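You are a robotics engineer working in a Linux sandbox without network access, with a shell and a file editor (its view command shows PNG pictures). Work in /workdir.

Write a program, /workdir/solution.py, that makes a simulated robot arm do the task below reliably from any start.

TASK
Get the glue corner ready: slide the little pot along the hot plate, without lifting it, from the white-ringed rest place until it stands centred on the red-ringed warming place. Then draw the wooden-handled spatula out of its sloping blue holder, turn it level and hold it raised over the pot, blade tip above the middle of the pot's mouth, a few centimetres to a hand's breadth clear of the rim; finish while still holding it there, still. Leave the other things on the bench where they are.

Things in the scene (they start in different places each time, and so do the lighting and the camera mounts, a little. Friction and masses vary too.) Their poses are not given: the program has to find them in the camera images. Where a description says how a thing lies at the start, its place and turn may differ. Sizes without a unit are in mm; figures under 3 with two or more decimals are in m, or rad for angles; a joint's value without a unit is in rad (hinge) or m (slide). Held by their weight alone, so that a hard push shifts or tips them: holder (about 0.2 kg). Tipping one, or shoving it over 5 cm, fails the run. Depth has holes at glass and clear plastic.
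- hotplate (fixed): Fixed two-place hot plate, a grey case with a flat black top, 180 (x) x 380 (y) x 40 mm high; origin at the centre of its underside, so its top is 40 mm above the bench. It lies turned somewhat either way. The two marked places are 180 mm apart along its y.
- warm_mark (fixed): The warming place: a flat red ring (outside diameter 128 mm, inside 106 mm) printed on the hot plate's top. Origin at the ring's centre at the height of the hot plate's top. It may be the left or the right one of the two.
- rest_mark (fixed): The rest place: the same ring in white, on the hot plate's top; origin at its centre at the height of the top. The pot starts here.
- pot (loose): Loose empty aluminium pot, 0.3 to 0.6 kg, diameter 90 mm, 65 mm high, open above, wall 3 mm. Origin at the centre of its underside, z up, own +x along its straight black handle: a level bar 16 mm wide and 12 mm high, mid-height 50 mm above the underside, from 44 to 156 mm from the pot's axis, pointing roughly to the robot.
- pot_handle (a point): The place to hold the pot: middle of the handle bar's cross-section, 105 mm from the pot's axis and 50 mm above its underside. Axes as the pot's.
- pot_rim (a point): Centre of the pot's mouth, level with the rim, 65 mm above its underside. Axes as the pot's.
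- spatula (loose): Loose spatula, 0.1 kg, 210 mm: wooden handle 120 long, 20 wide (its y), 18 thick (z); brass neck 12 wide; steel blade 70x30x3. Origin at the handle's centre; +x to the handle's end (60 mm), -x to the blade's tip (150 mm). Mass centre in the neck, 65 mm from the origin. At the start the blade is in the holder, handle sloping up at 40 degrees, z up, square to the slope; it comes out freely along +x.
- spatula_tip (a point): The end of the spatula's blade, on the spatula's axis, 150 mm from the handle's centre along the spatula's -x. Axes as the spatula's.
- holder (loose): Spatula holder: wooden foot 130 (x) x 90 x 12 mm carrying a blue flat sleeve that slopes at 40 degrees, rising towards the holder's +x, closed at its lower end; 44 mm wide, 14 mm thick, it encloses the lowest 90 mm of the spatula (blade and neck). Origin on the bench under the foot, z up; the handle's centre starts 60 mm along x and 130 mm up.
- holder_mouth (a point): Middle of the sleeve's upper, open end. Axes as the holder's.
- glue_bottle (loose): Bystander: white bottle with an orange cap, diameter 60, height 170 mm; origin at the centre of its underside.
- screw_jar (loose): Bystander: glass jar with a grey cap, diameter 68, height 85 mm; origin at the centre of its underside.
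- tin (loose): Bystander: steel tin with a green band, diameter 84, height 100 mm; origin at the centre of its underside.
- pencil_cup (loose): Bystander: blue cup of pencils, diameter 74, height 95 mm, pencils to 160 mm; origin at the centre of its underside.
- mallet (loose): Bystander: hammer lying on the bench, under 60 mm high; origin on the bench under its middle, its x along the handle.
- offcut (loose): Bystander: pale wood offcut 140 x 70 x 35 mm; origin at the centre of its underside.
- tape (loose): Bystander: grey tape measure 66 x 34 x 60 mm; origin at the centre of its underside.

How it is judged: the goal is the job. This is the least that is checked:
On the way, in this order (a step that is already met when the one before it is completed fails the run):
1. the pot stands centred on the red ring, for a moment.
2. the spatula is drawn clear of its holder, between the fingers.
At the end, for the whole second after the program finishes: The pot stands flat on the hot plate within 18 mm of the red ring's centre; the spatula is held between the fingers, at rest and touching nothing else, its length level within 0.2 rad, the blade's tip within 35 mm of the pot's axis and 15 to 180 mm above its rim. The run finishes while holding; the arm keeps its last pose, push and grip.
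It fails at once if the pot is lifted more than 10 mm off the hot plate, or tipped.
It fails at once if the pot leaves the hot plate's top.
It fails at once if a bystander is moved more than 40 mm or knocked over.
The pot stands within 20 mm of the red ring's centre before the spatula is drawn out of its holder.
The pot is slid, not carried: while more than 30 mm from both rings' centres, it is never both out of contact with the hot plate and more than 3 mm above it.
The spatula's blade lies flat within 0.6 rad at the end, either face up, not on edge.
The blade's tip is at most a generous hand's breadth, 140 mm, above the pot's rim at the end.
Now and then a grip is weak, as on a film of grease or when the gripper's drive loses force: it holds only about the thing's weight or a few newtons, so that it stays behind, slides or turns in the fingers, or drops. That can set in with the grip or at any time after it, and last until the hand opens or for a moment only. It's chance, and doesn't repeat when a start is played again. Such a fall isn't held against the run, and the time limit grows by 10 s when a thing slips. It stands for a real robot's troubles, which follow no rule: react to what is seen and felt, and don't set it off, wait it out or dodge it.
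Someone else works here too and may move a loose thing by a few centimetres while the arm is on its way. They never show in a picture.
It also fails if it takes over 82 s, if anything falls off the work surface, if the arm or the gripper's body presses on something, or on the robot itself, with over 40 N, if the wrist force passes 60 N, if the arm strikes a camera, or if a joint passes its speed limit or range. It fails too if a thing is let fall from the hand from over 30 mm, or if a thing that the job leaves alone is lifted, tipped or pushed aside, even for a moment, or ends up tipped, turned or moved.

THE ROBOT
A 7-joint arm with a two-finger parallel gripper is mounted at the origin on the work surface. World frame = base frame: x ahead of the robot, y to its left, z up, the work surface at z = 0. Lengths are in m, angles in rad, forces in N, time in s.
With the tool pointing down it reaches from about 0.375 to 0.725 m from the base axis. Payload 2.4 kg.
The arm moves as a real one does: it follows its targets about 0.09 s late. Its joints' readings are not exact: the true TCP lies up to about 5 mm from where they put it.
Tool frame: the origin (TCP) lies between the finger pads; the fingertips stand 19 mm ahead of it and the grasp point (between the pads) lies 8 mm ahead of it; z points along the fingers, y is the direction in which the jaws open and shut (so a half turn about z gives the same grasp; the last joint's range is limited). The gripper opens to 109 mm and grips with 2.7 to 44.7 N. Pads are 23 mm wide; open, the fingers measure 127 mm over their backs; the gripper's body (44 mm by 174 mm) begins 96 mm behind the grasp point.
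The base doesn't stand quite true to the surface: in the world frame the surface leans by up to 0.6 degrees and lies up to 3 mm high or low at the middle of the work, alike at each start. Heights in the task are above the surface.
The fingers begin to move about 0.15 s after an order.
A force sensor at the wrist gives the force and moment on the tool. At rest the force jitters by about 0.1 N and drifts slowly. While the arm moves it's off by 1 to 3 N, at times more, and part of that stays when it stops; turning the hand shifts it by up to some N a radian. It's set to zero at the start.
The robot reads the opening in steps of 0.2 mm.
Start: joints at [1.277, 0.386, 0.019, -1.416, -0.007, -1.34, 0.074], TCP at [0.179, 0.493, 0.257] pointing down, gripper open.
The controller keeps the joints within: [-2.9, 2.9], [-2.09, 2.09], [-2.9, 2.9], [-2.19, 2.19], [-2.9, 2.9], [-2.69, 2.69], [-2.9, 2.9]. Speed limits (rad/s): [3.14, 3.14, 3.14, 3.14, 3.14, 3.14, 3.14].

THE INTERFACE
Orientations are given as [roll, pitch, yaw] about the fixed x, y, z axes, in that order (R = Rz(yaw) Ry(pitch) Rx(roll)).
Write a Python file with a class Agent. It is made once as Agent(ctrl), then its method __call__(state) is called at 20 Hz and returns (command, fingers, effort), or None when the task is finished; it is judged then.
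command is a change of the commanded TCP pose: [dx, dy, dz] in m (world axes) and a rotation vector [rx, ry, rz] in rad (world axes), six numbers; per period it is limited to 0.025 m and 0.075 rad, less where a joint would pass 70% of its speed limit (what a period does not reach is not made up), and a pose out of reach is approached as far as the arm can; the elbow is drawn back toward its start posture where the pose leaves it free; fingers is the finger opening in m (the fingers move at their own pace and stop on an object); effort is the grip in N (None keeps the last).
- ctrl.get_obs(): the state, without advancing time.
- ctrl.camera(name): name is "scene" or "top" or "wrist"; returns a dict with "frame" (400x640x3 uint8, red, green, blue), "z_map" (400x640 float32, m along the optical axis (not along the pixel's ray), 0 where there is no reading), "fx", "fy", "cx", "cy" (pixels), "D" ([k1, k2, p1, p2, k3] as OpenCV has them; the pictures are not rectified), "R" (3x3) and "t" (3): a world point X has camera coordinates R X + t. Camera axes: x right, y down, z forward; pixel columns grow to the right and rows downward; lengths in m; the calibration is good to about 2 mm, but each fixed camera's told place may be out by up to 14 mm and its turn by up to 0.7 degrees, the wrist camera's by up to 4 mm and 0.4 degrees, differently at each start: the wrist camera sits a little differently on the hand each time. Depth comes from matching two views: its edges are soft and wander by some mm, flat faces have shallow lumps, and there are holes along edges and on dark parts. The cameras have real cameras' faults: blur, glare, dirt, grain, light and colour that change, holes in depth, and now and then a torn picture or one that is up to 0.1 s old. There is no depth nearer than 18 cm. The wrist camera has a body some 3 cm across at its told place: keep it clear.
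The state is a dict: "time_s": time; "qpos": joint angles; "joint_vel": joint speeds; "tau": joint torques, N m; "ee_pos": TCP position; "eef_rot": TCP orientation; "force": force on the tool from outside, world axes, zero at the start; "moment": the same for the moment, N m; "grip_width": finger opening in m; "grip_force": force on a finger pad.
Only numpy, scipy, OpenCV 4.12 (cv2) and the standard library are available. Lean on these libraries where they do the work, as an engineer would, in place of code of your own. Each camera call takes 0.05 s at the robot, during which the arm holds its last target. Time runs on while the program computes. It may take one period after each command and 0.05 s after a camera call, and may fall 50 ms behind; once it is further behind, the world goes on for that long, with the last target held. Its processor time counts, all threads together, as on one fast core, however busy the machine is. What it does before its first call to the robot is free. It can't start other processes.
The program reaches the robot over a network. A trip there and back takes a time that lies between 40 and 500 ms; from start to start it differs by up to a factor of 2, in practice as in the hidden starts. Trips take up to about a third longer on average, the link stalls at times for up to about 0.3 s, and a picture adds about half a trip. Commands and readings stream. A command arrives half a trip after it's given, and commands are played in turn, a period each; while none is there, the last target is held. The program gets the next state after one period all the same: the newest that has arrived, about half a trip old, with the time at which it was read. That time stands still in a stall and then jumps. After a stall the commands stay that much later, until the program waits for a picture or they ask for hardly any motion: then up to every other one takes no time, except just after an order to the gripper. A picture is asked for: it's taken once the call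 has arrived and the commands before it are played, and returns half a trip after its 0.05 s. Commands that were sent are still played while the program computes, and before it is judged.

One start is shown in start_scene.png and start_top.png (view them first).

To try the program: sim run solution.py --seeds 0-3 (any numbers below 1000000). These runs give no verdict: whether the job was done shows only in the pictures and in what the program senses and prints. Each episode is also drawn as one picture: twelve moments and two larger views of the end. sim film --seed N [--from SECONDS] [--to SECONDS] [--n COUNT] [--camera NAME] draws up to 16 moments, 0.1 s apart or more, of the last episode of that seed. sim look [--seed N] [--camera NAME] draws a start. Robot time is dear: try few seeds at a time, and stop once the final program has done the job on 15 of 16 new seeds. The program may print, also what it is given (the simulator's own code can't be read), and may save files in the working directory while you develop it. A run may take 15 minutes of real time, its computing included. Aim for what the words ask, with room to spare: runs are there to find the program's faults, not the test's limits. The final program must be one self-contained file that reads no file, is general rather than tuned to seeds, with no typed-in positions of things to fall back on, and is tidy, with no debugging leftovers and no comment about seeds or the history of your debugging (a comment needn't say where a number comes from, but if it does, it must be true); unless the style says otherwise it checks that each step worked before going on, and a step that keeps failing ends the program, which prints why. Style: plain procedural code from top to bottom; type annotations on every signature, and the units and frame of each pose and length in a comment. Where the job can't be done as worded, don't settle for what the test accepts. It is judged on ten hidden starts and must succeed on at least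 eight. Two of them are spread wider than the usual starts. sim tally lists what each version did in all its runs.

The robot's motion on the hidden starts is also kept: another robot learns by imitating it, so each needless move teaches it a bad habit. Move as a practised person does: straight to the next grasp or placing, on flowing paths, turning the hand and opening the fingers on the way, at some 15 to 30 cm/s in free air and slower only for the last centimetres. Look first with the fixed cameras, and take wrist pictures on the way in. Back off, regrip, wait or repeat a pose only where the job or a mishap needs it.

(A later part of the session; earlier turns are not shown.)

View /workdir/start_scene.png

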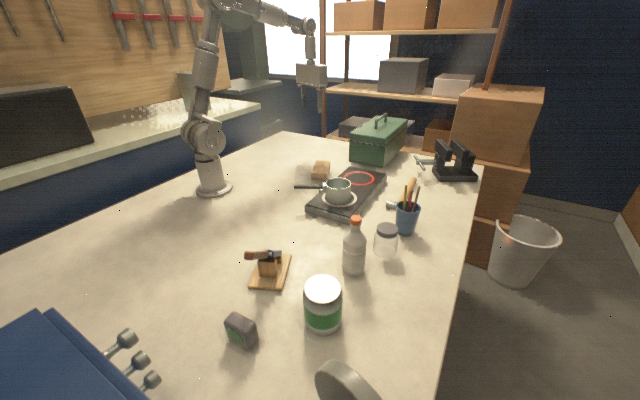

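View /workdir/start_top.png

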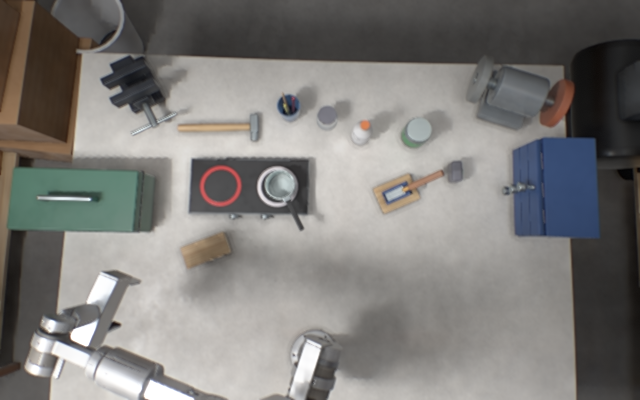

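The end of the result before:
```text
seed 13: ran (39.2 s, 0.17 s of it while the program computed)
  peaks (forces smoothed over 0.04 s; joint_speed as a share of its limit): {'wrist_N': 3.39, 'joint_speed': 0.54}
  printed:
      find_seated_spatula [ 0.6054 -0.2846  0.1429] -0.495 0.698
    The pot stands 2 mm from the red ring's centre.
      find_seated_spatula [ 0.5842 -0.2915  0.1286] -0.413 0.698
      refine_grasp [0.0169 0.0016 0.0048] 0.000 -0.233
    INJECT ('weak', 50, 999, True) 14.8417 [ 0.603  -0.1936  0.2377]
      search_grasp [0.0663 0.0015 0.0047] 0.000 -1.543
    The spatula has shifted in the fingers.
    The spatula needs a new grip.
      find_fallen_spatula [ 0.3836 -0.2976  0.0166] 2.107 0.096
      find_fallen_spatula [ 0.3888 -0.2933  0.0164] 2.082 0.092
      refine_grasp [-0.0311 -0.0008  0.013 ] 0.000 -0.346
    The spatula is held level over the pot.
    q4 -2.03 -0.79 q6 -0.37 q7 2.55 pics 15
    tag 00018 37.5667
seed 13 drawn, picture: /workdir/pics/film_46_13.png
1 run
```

```bash
cd /workdir; sim run solution.py --seeds 100-107 | sed 's/(forces smoothed.*limit)//'
```

```text
seed 100: ran (15.83 s, 0.06 s of it while the program computed)
  peaks : {'wrist_N': 2.17, 'joint_speed': 0.57}
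  printed:
    The pot stands 3 mm from the red ring's centre.
    The spatula is held level over the pot.
seed 101: ran (22.76 s, 0.05 s of it while the program computed)
  peaks : {'wrist_N': 4.1, 'joint_speed': 0.61}
  printed:
    The pot stands 1 mm from the red ring's centre.
    The fingers did not get or keep hold of the spatula.
    The spatula is held level over the pot.
seed 102: ran (18.42 s)
  peaks : {'wrist_N': 3.85, 'joint_speed': 0.56}
  printed:
    The pot stands 6 mm from the red ring's centre.
    The spatula is held level over the pot.
seed 103: ran (17.04 s, 0.05 s of it while the program computed)
  peaks : {'wrist_N': 4.59, 'joint_speed': 0.54}
  printed:
    The pot stands 6 mm from the red ring's centre.
    The spatula is held level over the pot.
seed 104: ran (16.71 s, 0.05 s of it while the program computed)
  peaks : {'wrist_N': 3.29, 'joint_speed': 0.52}
  printed:
    The pot stands 4 mm from the red ring's centre.
    The spatula is held level over the pot.
seed 105: ran (19.07 s, 0.05 s of it while the program computed)
  peaks : {'wrist_N': 2.86, 'joint_speed': 0.62}
  printed:
    The pot stands 4 mm from the red ring's centre.
    The spatula is held level over the pot.
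seed 106: ran (17.54 s, 0.06 s of it while the program computed)
  peaks : {'wrist_N': 4.48, 'joint_speed': 0.48}
  printed:
    The pot stands 3 mm from the red ring's centre.
    The spatula is held level over the pot.
seed 107: ran (17.26 s)
  peaks : {'wrist_N': 2.82, 'joint_speed': 0.6}
  printed:
    The pot stands 4 mm from the red ring's centre.
    The spatula is held level over the pot.
seed 100 drawn, picture: /workdir/pics/film_54_100.png
seed 101 drawn, picture: /workdir/pics/film_54_101.png
seed 102 drawn, picture: /workdir/pics/film_54_102.png
seed 103 drawn, picture: /workdir/pics/film_54_103.png
seed 104 drawn, picture: /workdir/pics/film_54_104.png
seed 105 drawn, picture: /workdir/pics/film_54_105.png
seed 106 drawn, picture: /workdir/pics/film_54_106.png
seed 107 drawn, picture: /workdir/pics/film_54_107.png
8 run
```

```bash
cd /workdir; sim film --seed 101 --from 9 --to 17.5 --n 16 --camera wrist; cat > ends.py <<'E'
import cv2,sys,glob,numpy as np
I=[cv2.resize(cv2.imread(f)[675:],None,fx=.8,fy=.8) for f in sorted(glob.glob(sys.argv[1]))]
cv2.imwrite('m.png',np.vstack([np.hstack(I[i:i+2]) for i in range(0,len(I),2)]))
E
python3 ends.py 'pics/film_54_*'
```

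View /workdir/m.png

View /workdir/pics/part_4_101.png

```text
picture: /workdir/pics/part_4_101.png
```

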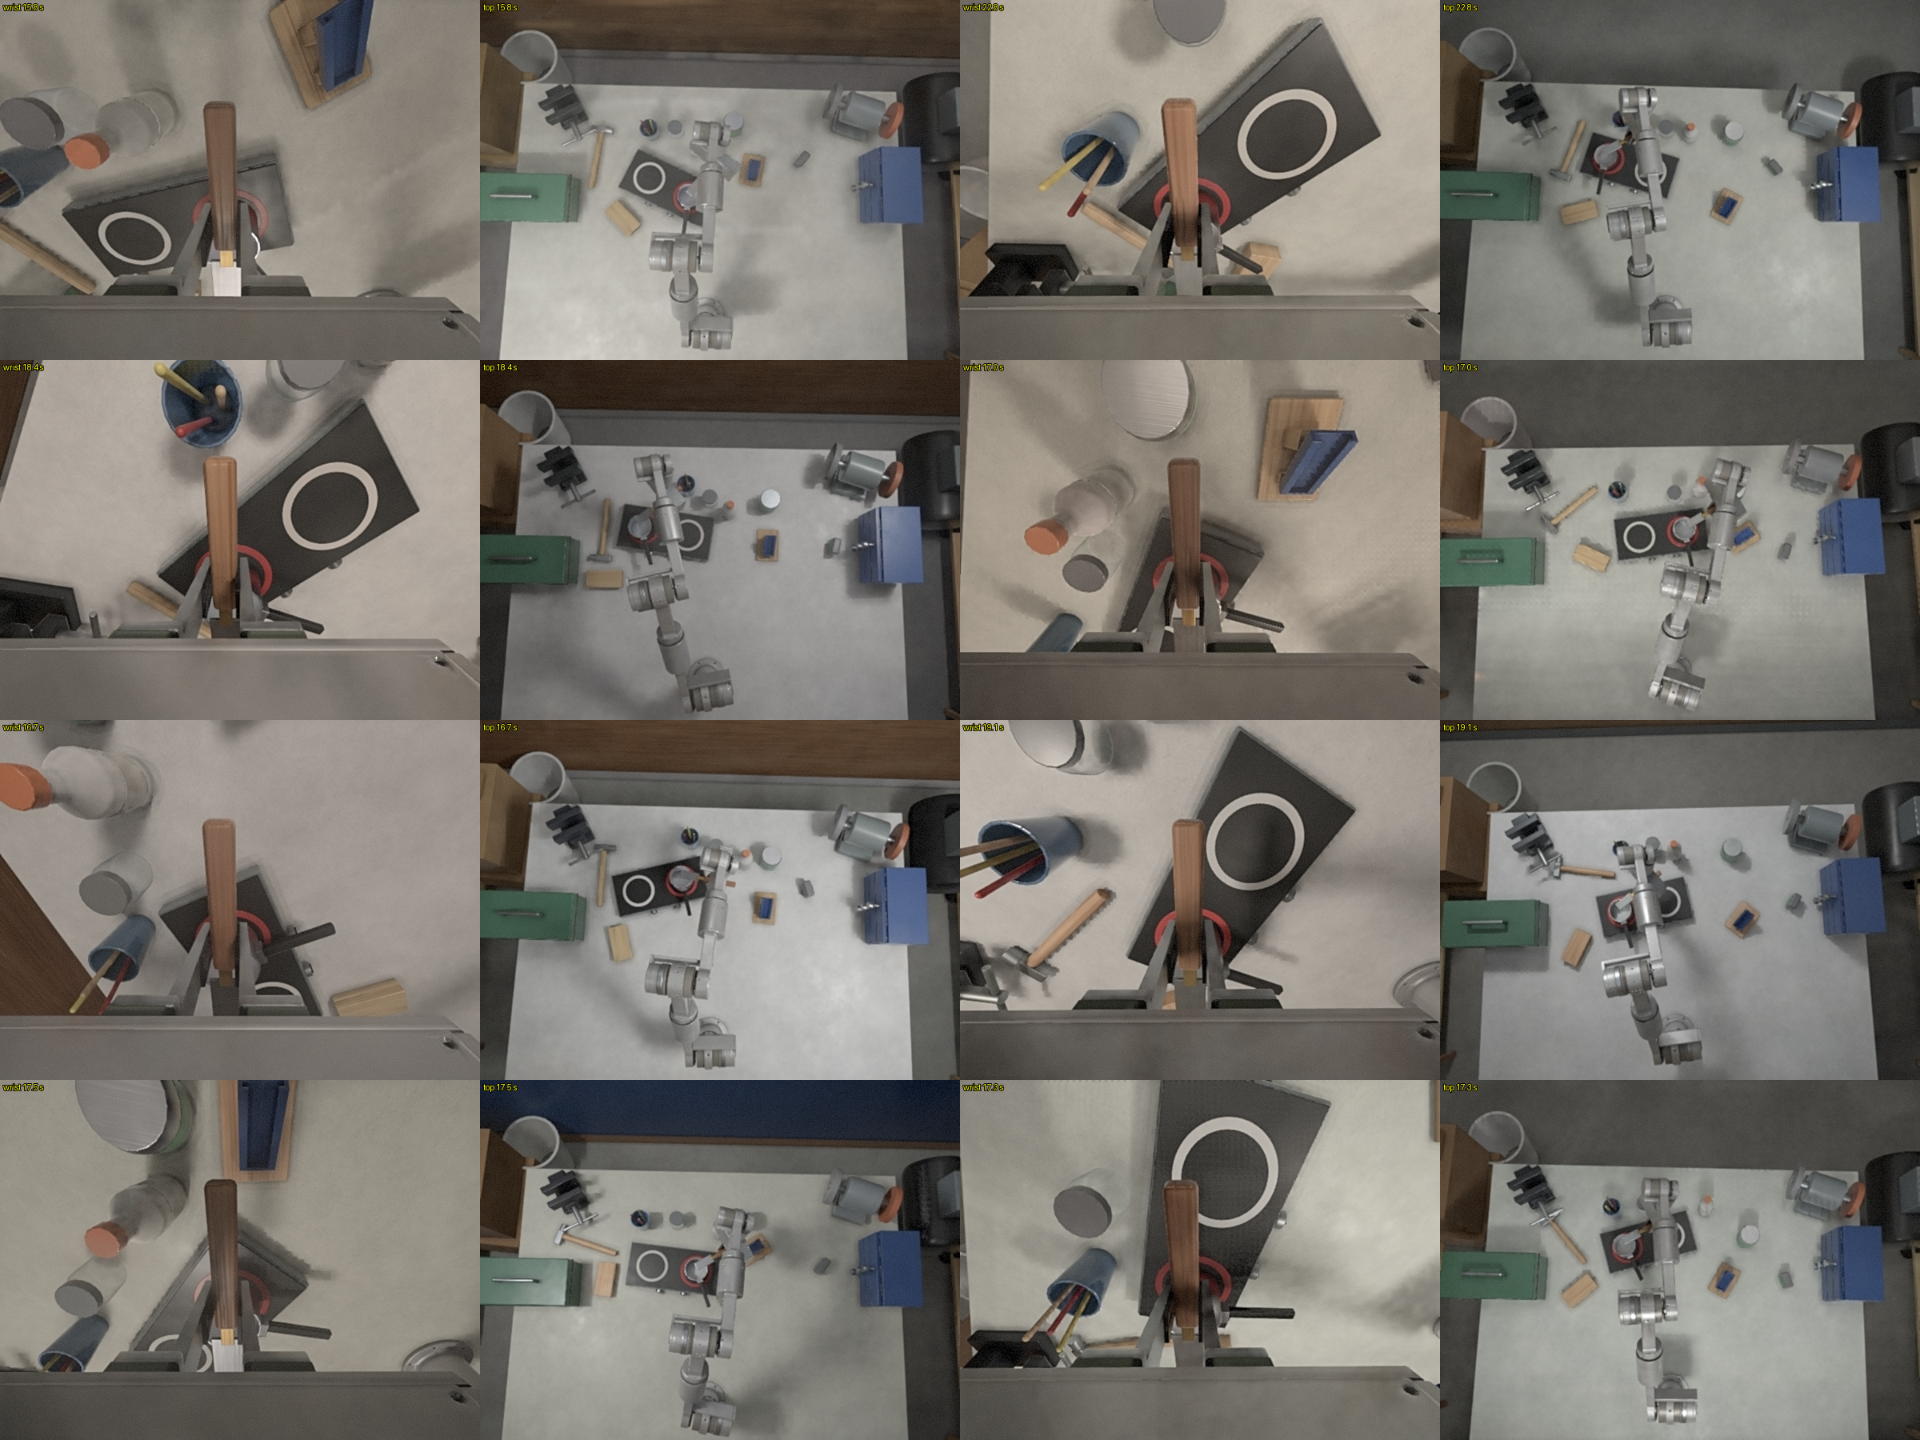

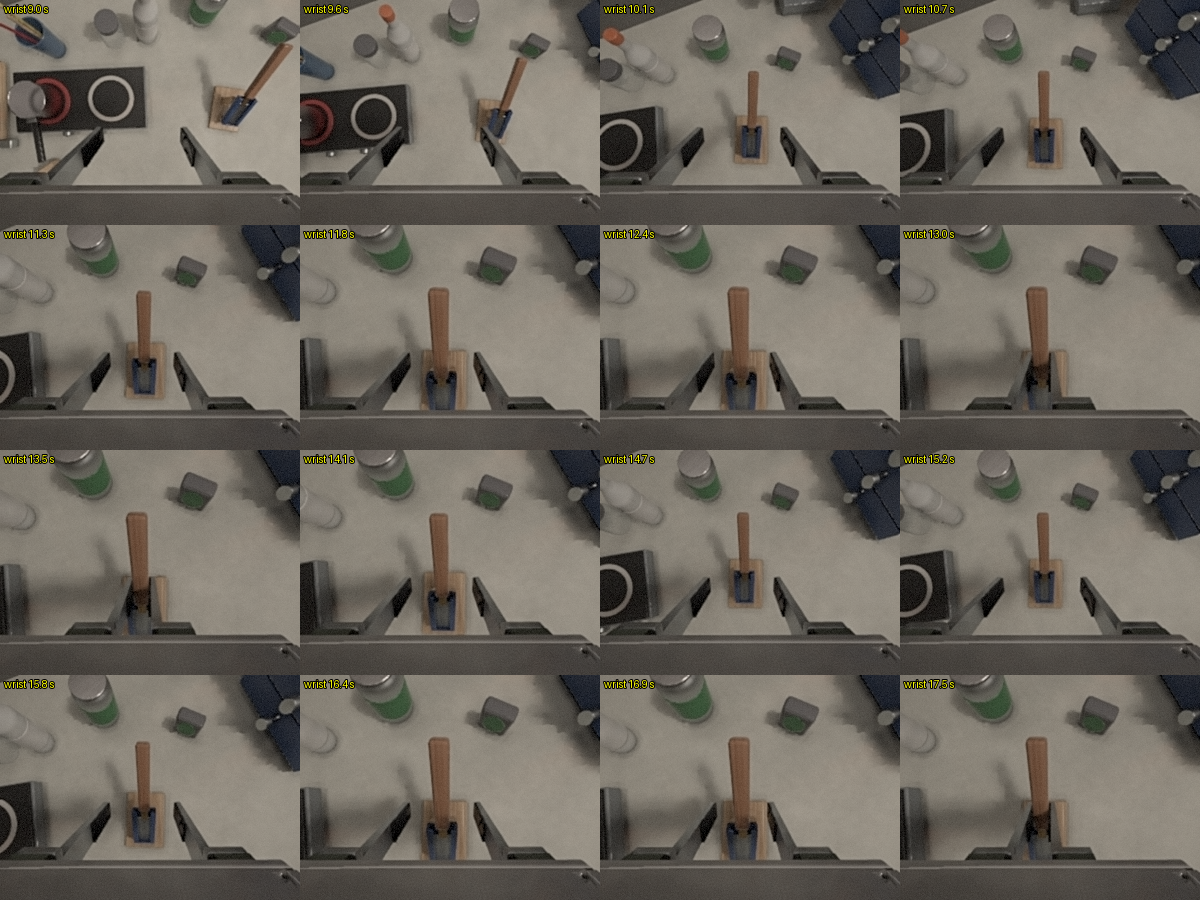

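```bash
cd /workdir; sim run solution.py --seeds 108-115 | sed 's/(forces smoothed.*limit)//'; python3 ends.py 'pics/film_62_*'; sim tally | tail -20
```

View /workdir/m.png

```text
seed 108: ran (17.35 s, 0.05 s of it while the program computed)
  peaks : {'wrist_N': 4.37, 'joint_speed': 0.55}
  printed:
    The pot stands 1 mm from the red ring's centre.
    The spatula is held level over the pot.
seed 109: ran (17.75 s)
  peaks : {'wrist_N': 3.29, 'joint_speed': 0.43}
  printed:
    The pot stands 4 mm from the red ring's centre.
    The spatula is held level over the pot.
seed 110: ran (21.24 s, 0.05 s of it while the program computed)
  peaks : {'wrist_N': 4.53, 'joint_speed': 0.51}
  printed:
    The pot stands 4 mm from the red ring's centre.
    The fingers did not get or keep hold of the spatula.
    The spatula is held level over the pot.
seed 111: ran (17.17 s, 0.05 s of it while the program computed)
  peaks : {'wrist_N': 2.57, 'joint_speed': 0.7}
  printed:
    The pot stands 3 mm from the red ring's centre.
    The spatula is held level over the pot.
seed 112: ran (15.97 s, 0.05 s of it while the program computed)
  peaks : {'wrist_N': 3.46, 'joint_speed': 0.61}
  printed:
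    The pot stands 4 mm from the red ring's centre.
    The spatula is held level over the pot.
seed 113: ran (17.94 s)
  peaks : {'wrist_N': 3.11, 'joint_speed': 0.58}
  printed:
    The pot stands 3 mm from the red ring's centre.
    The spatula is held level over the pot.
seed 114: ran (15.99 s)
  peaks : {'wrist_N': 2.16, 'joint_speed': 0.57}
  printed:
    The pot stands 4 mm from the red ring's centre.
    The spatula is held level over the pot.
seed 115: ran (18.54 s)
  peaks : {'wrist_N': 4.14, 'joint_speed': 0.5}
  printed:
    The pot stands 3 mm from the red ring's centre.
    The spatula is held level over the pot.
seed 108 drawn, picture: /workdir/pics/film_62_108.png
seed 109 drawn, picture: /workdir/pics/film_62_109.png
seed 110 drawn, picture: /workdir/pics/film_62_110.png
seed 111 drawn, picture: /workdir/pics/film_62_111.png
seed 112 drawn, picture: /workdir/pics/film_62_112.png
seed 113 drawn, picture: /workdir/pics/film_62_113.png
seed 114 drawn, picture: /workdir/pics/film_62_114.png
seed 115 drawn, picture: /workdir/pics/film_62_115.png
8 run
version 1, probe0.py: 10 runs, on seeds 0-9; peak wrist force 0 N, highest fall 0 mm, largest shift of a thing to be left alone 0 mm
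version 2, dev.py: 2 runs, on seeds 1-2; peak wrist force 6 N, highest fall 0 mm, largest shift of a thing to be left alone 0 mm
version 3, dev.py: 4 runs, on seeds 5-8; peak wrist force 4 N, highest fall 0 mm, largest shift of a thing to be left alone 0 mm
version 4, dev.py: 8 runs, on seeds 9-16; peak wrist force 6 N, highest fall 0 mm, largest shift of a thing to be left alone 0 mm
version 5, dev.py: 4 runs, on seeds 9-12; peak wrist force 6 N, highest fall 178 mm, largest shift of a thing to be left alone 0 mm
version 6, dev.py: 4 runs, on seeds 9-12; peak wrist force 6 N, highest fall 0 mm, largest shift of a thing to be left alone 0 mm
version 7, dev.py: 4 runs, on seeds 9-12; peak wrist force 25 N, highest fall 184 mm, largest shift of a thing to be left alone 28 mm
version 8, dev.py: 5 runs, on seeds 9-13; peak wrist force 62 N, highest fall 109 mm, largest shift of a thing to be left alone 11 mm
version 9, dev.py: 3 runs, on seeds 9,14-15; peak wrist force 3 N, highest fall 95 mm, largest shift of a thing to be left alone 0 mm
version 10, dev.py: 1 runs, on seeds 13; peak wrist force 4 N, highest fall 0 mm, largest shift of a thing to be left alone 0 mm
version 11, dev.py: 1 runs, on seeds 13; peak wrist force 3 N, highest fall 0 mm, largest shift of a thing to be left alone 0 mm
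version 12, solution.py as it stands: 16 runs, on seeds 100-115; peak wrist force 5 N, highest fall 0 mm, largest shift of a thing to be left alone 0 mm
```

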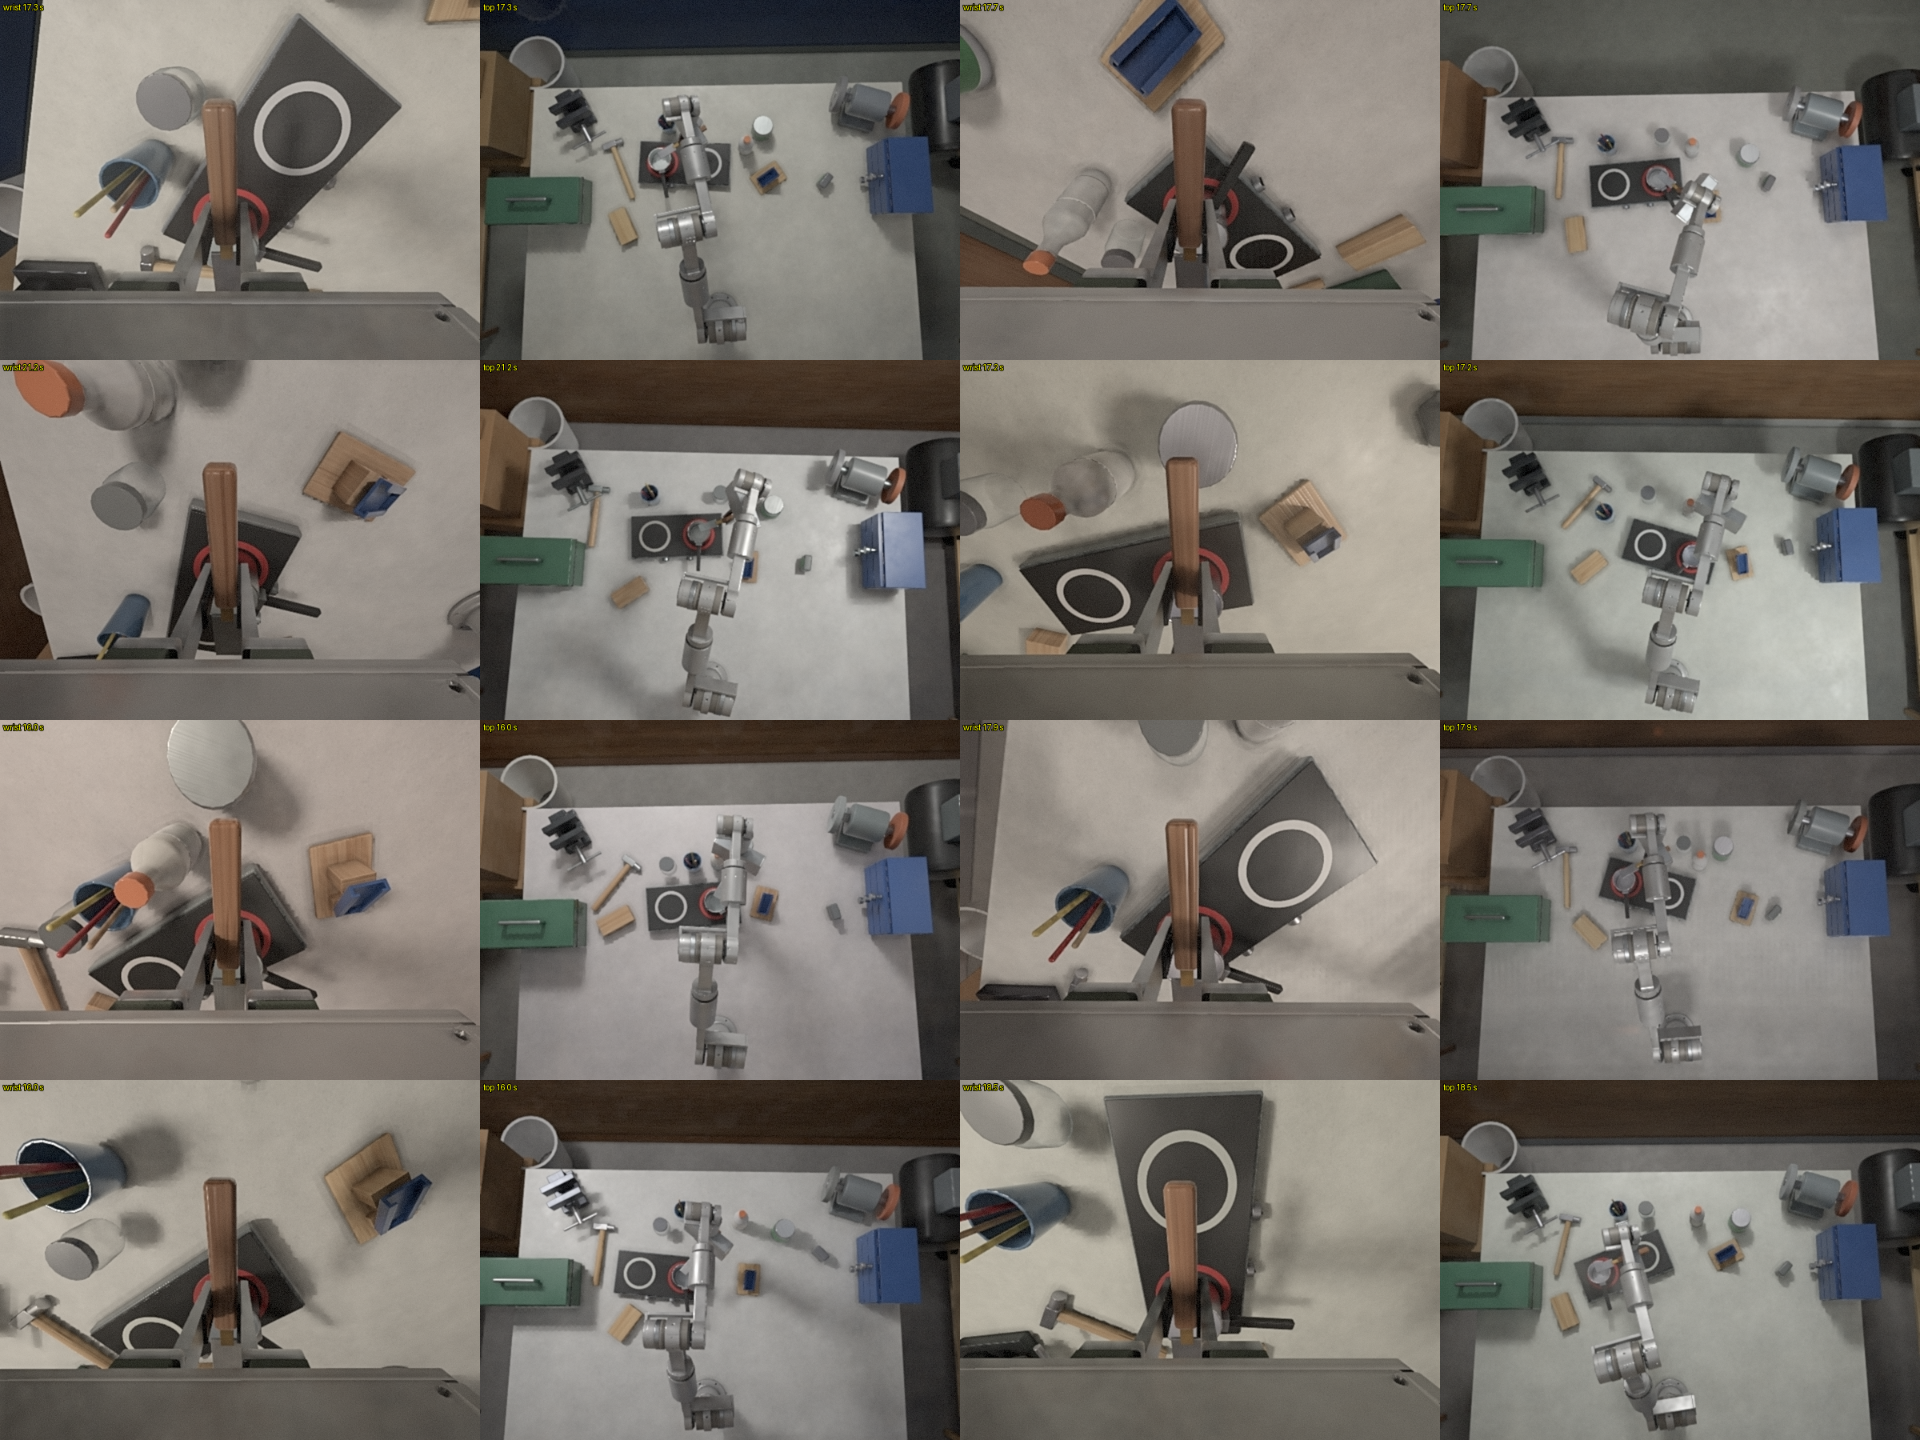

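```bash
cd /workdir; sim film --seed 110 --from 9.8 --to 14.3 --n 16 --camera wrist; grep -n -i "seed\|debug\|open(" solution.py
```

View /workdir/pics/part_5_110.png

```text
picture: /workdir/pics/part_5_110.png
470:                                 recombination=0.9, tol=0.002, polish=False, seed=0,
```

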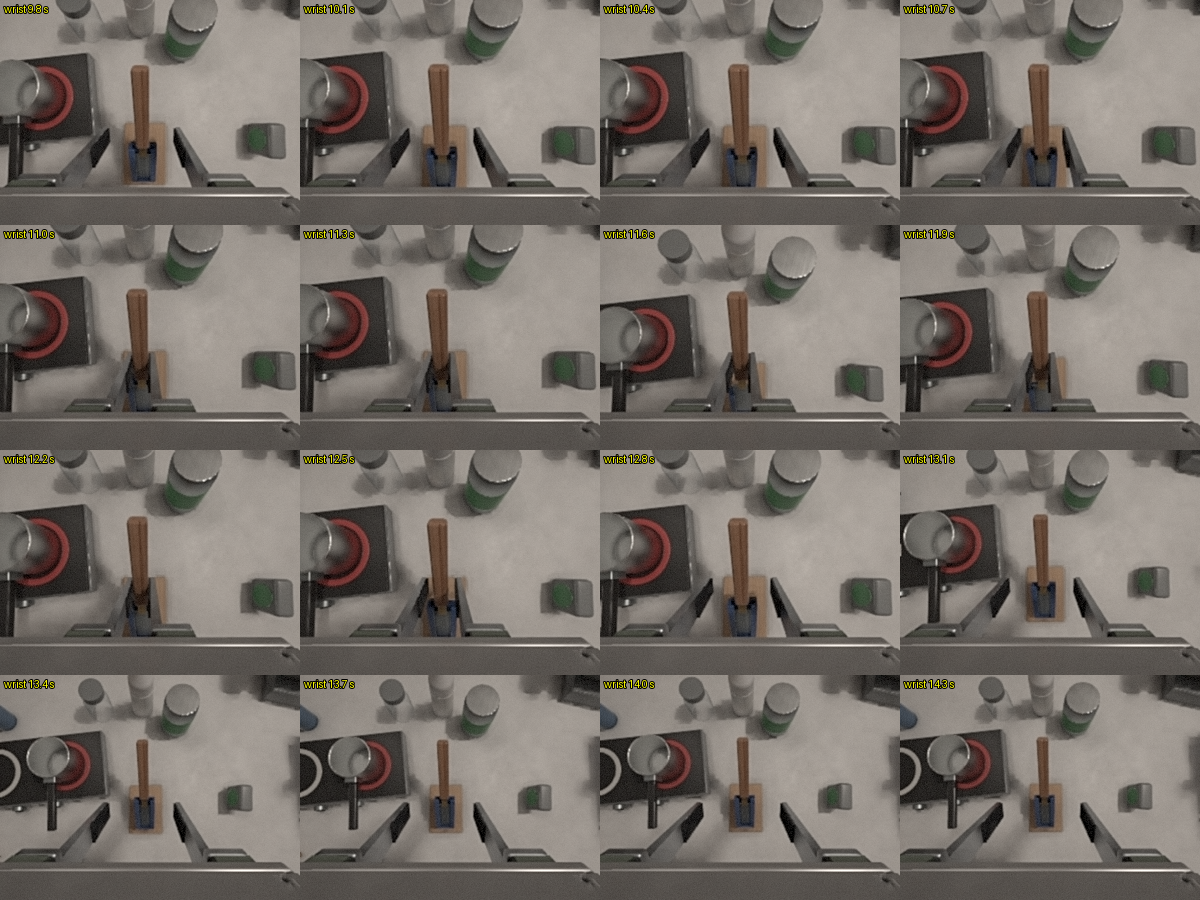

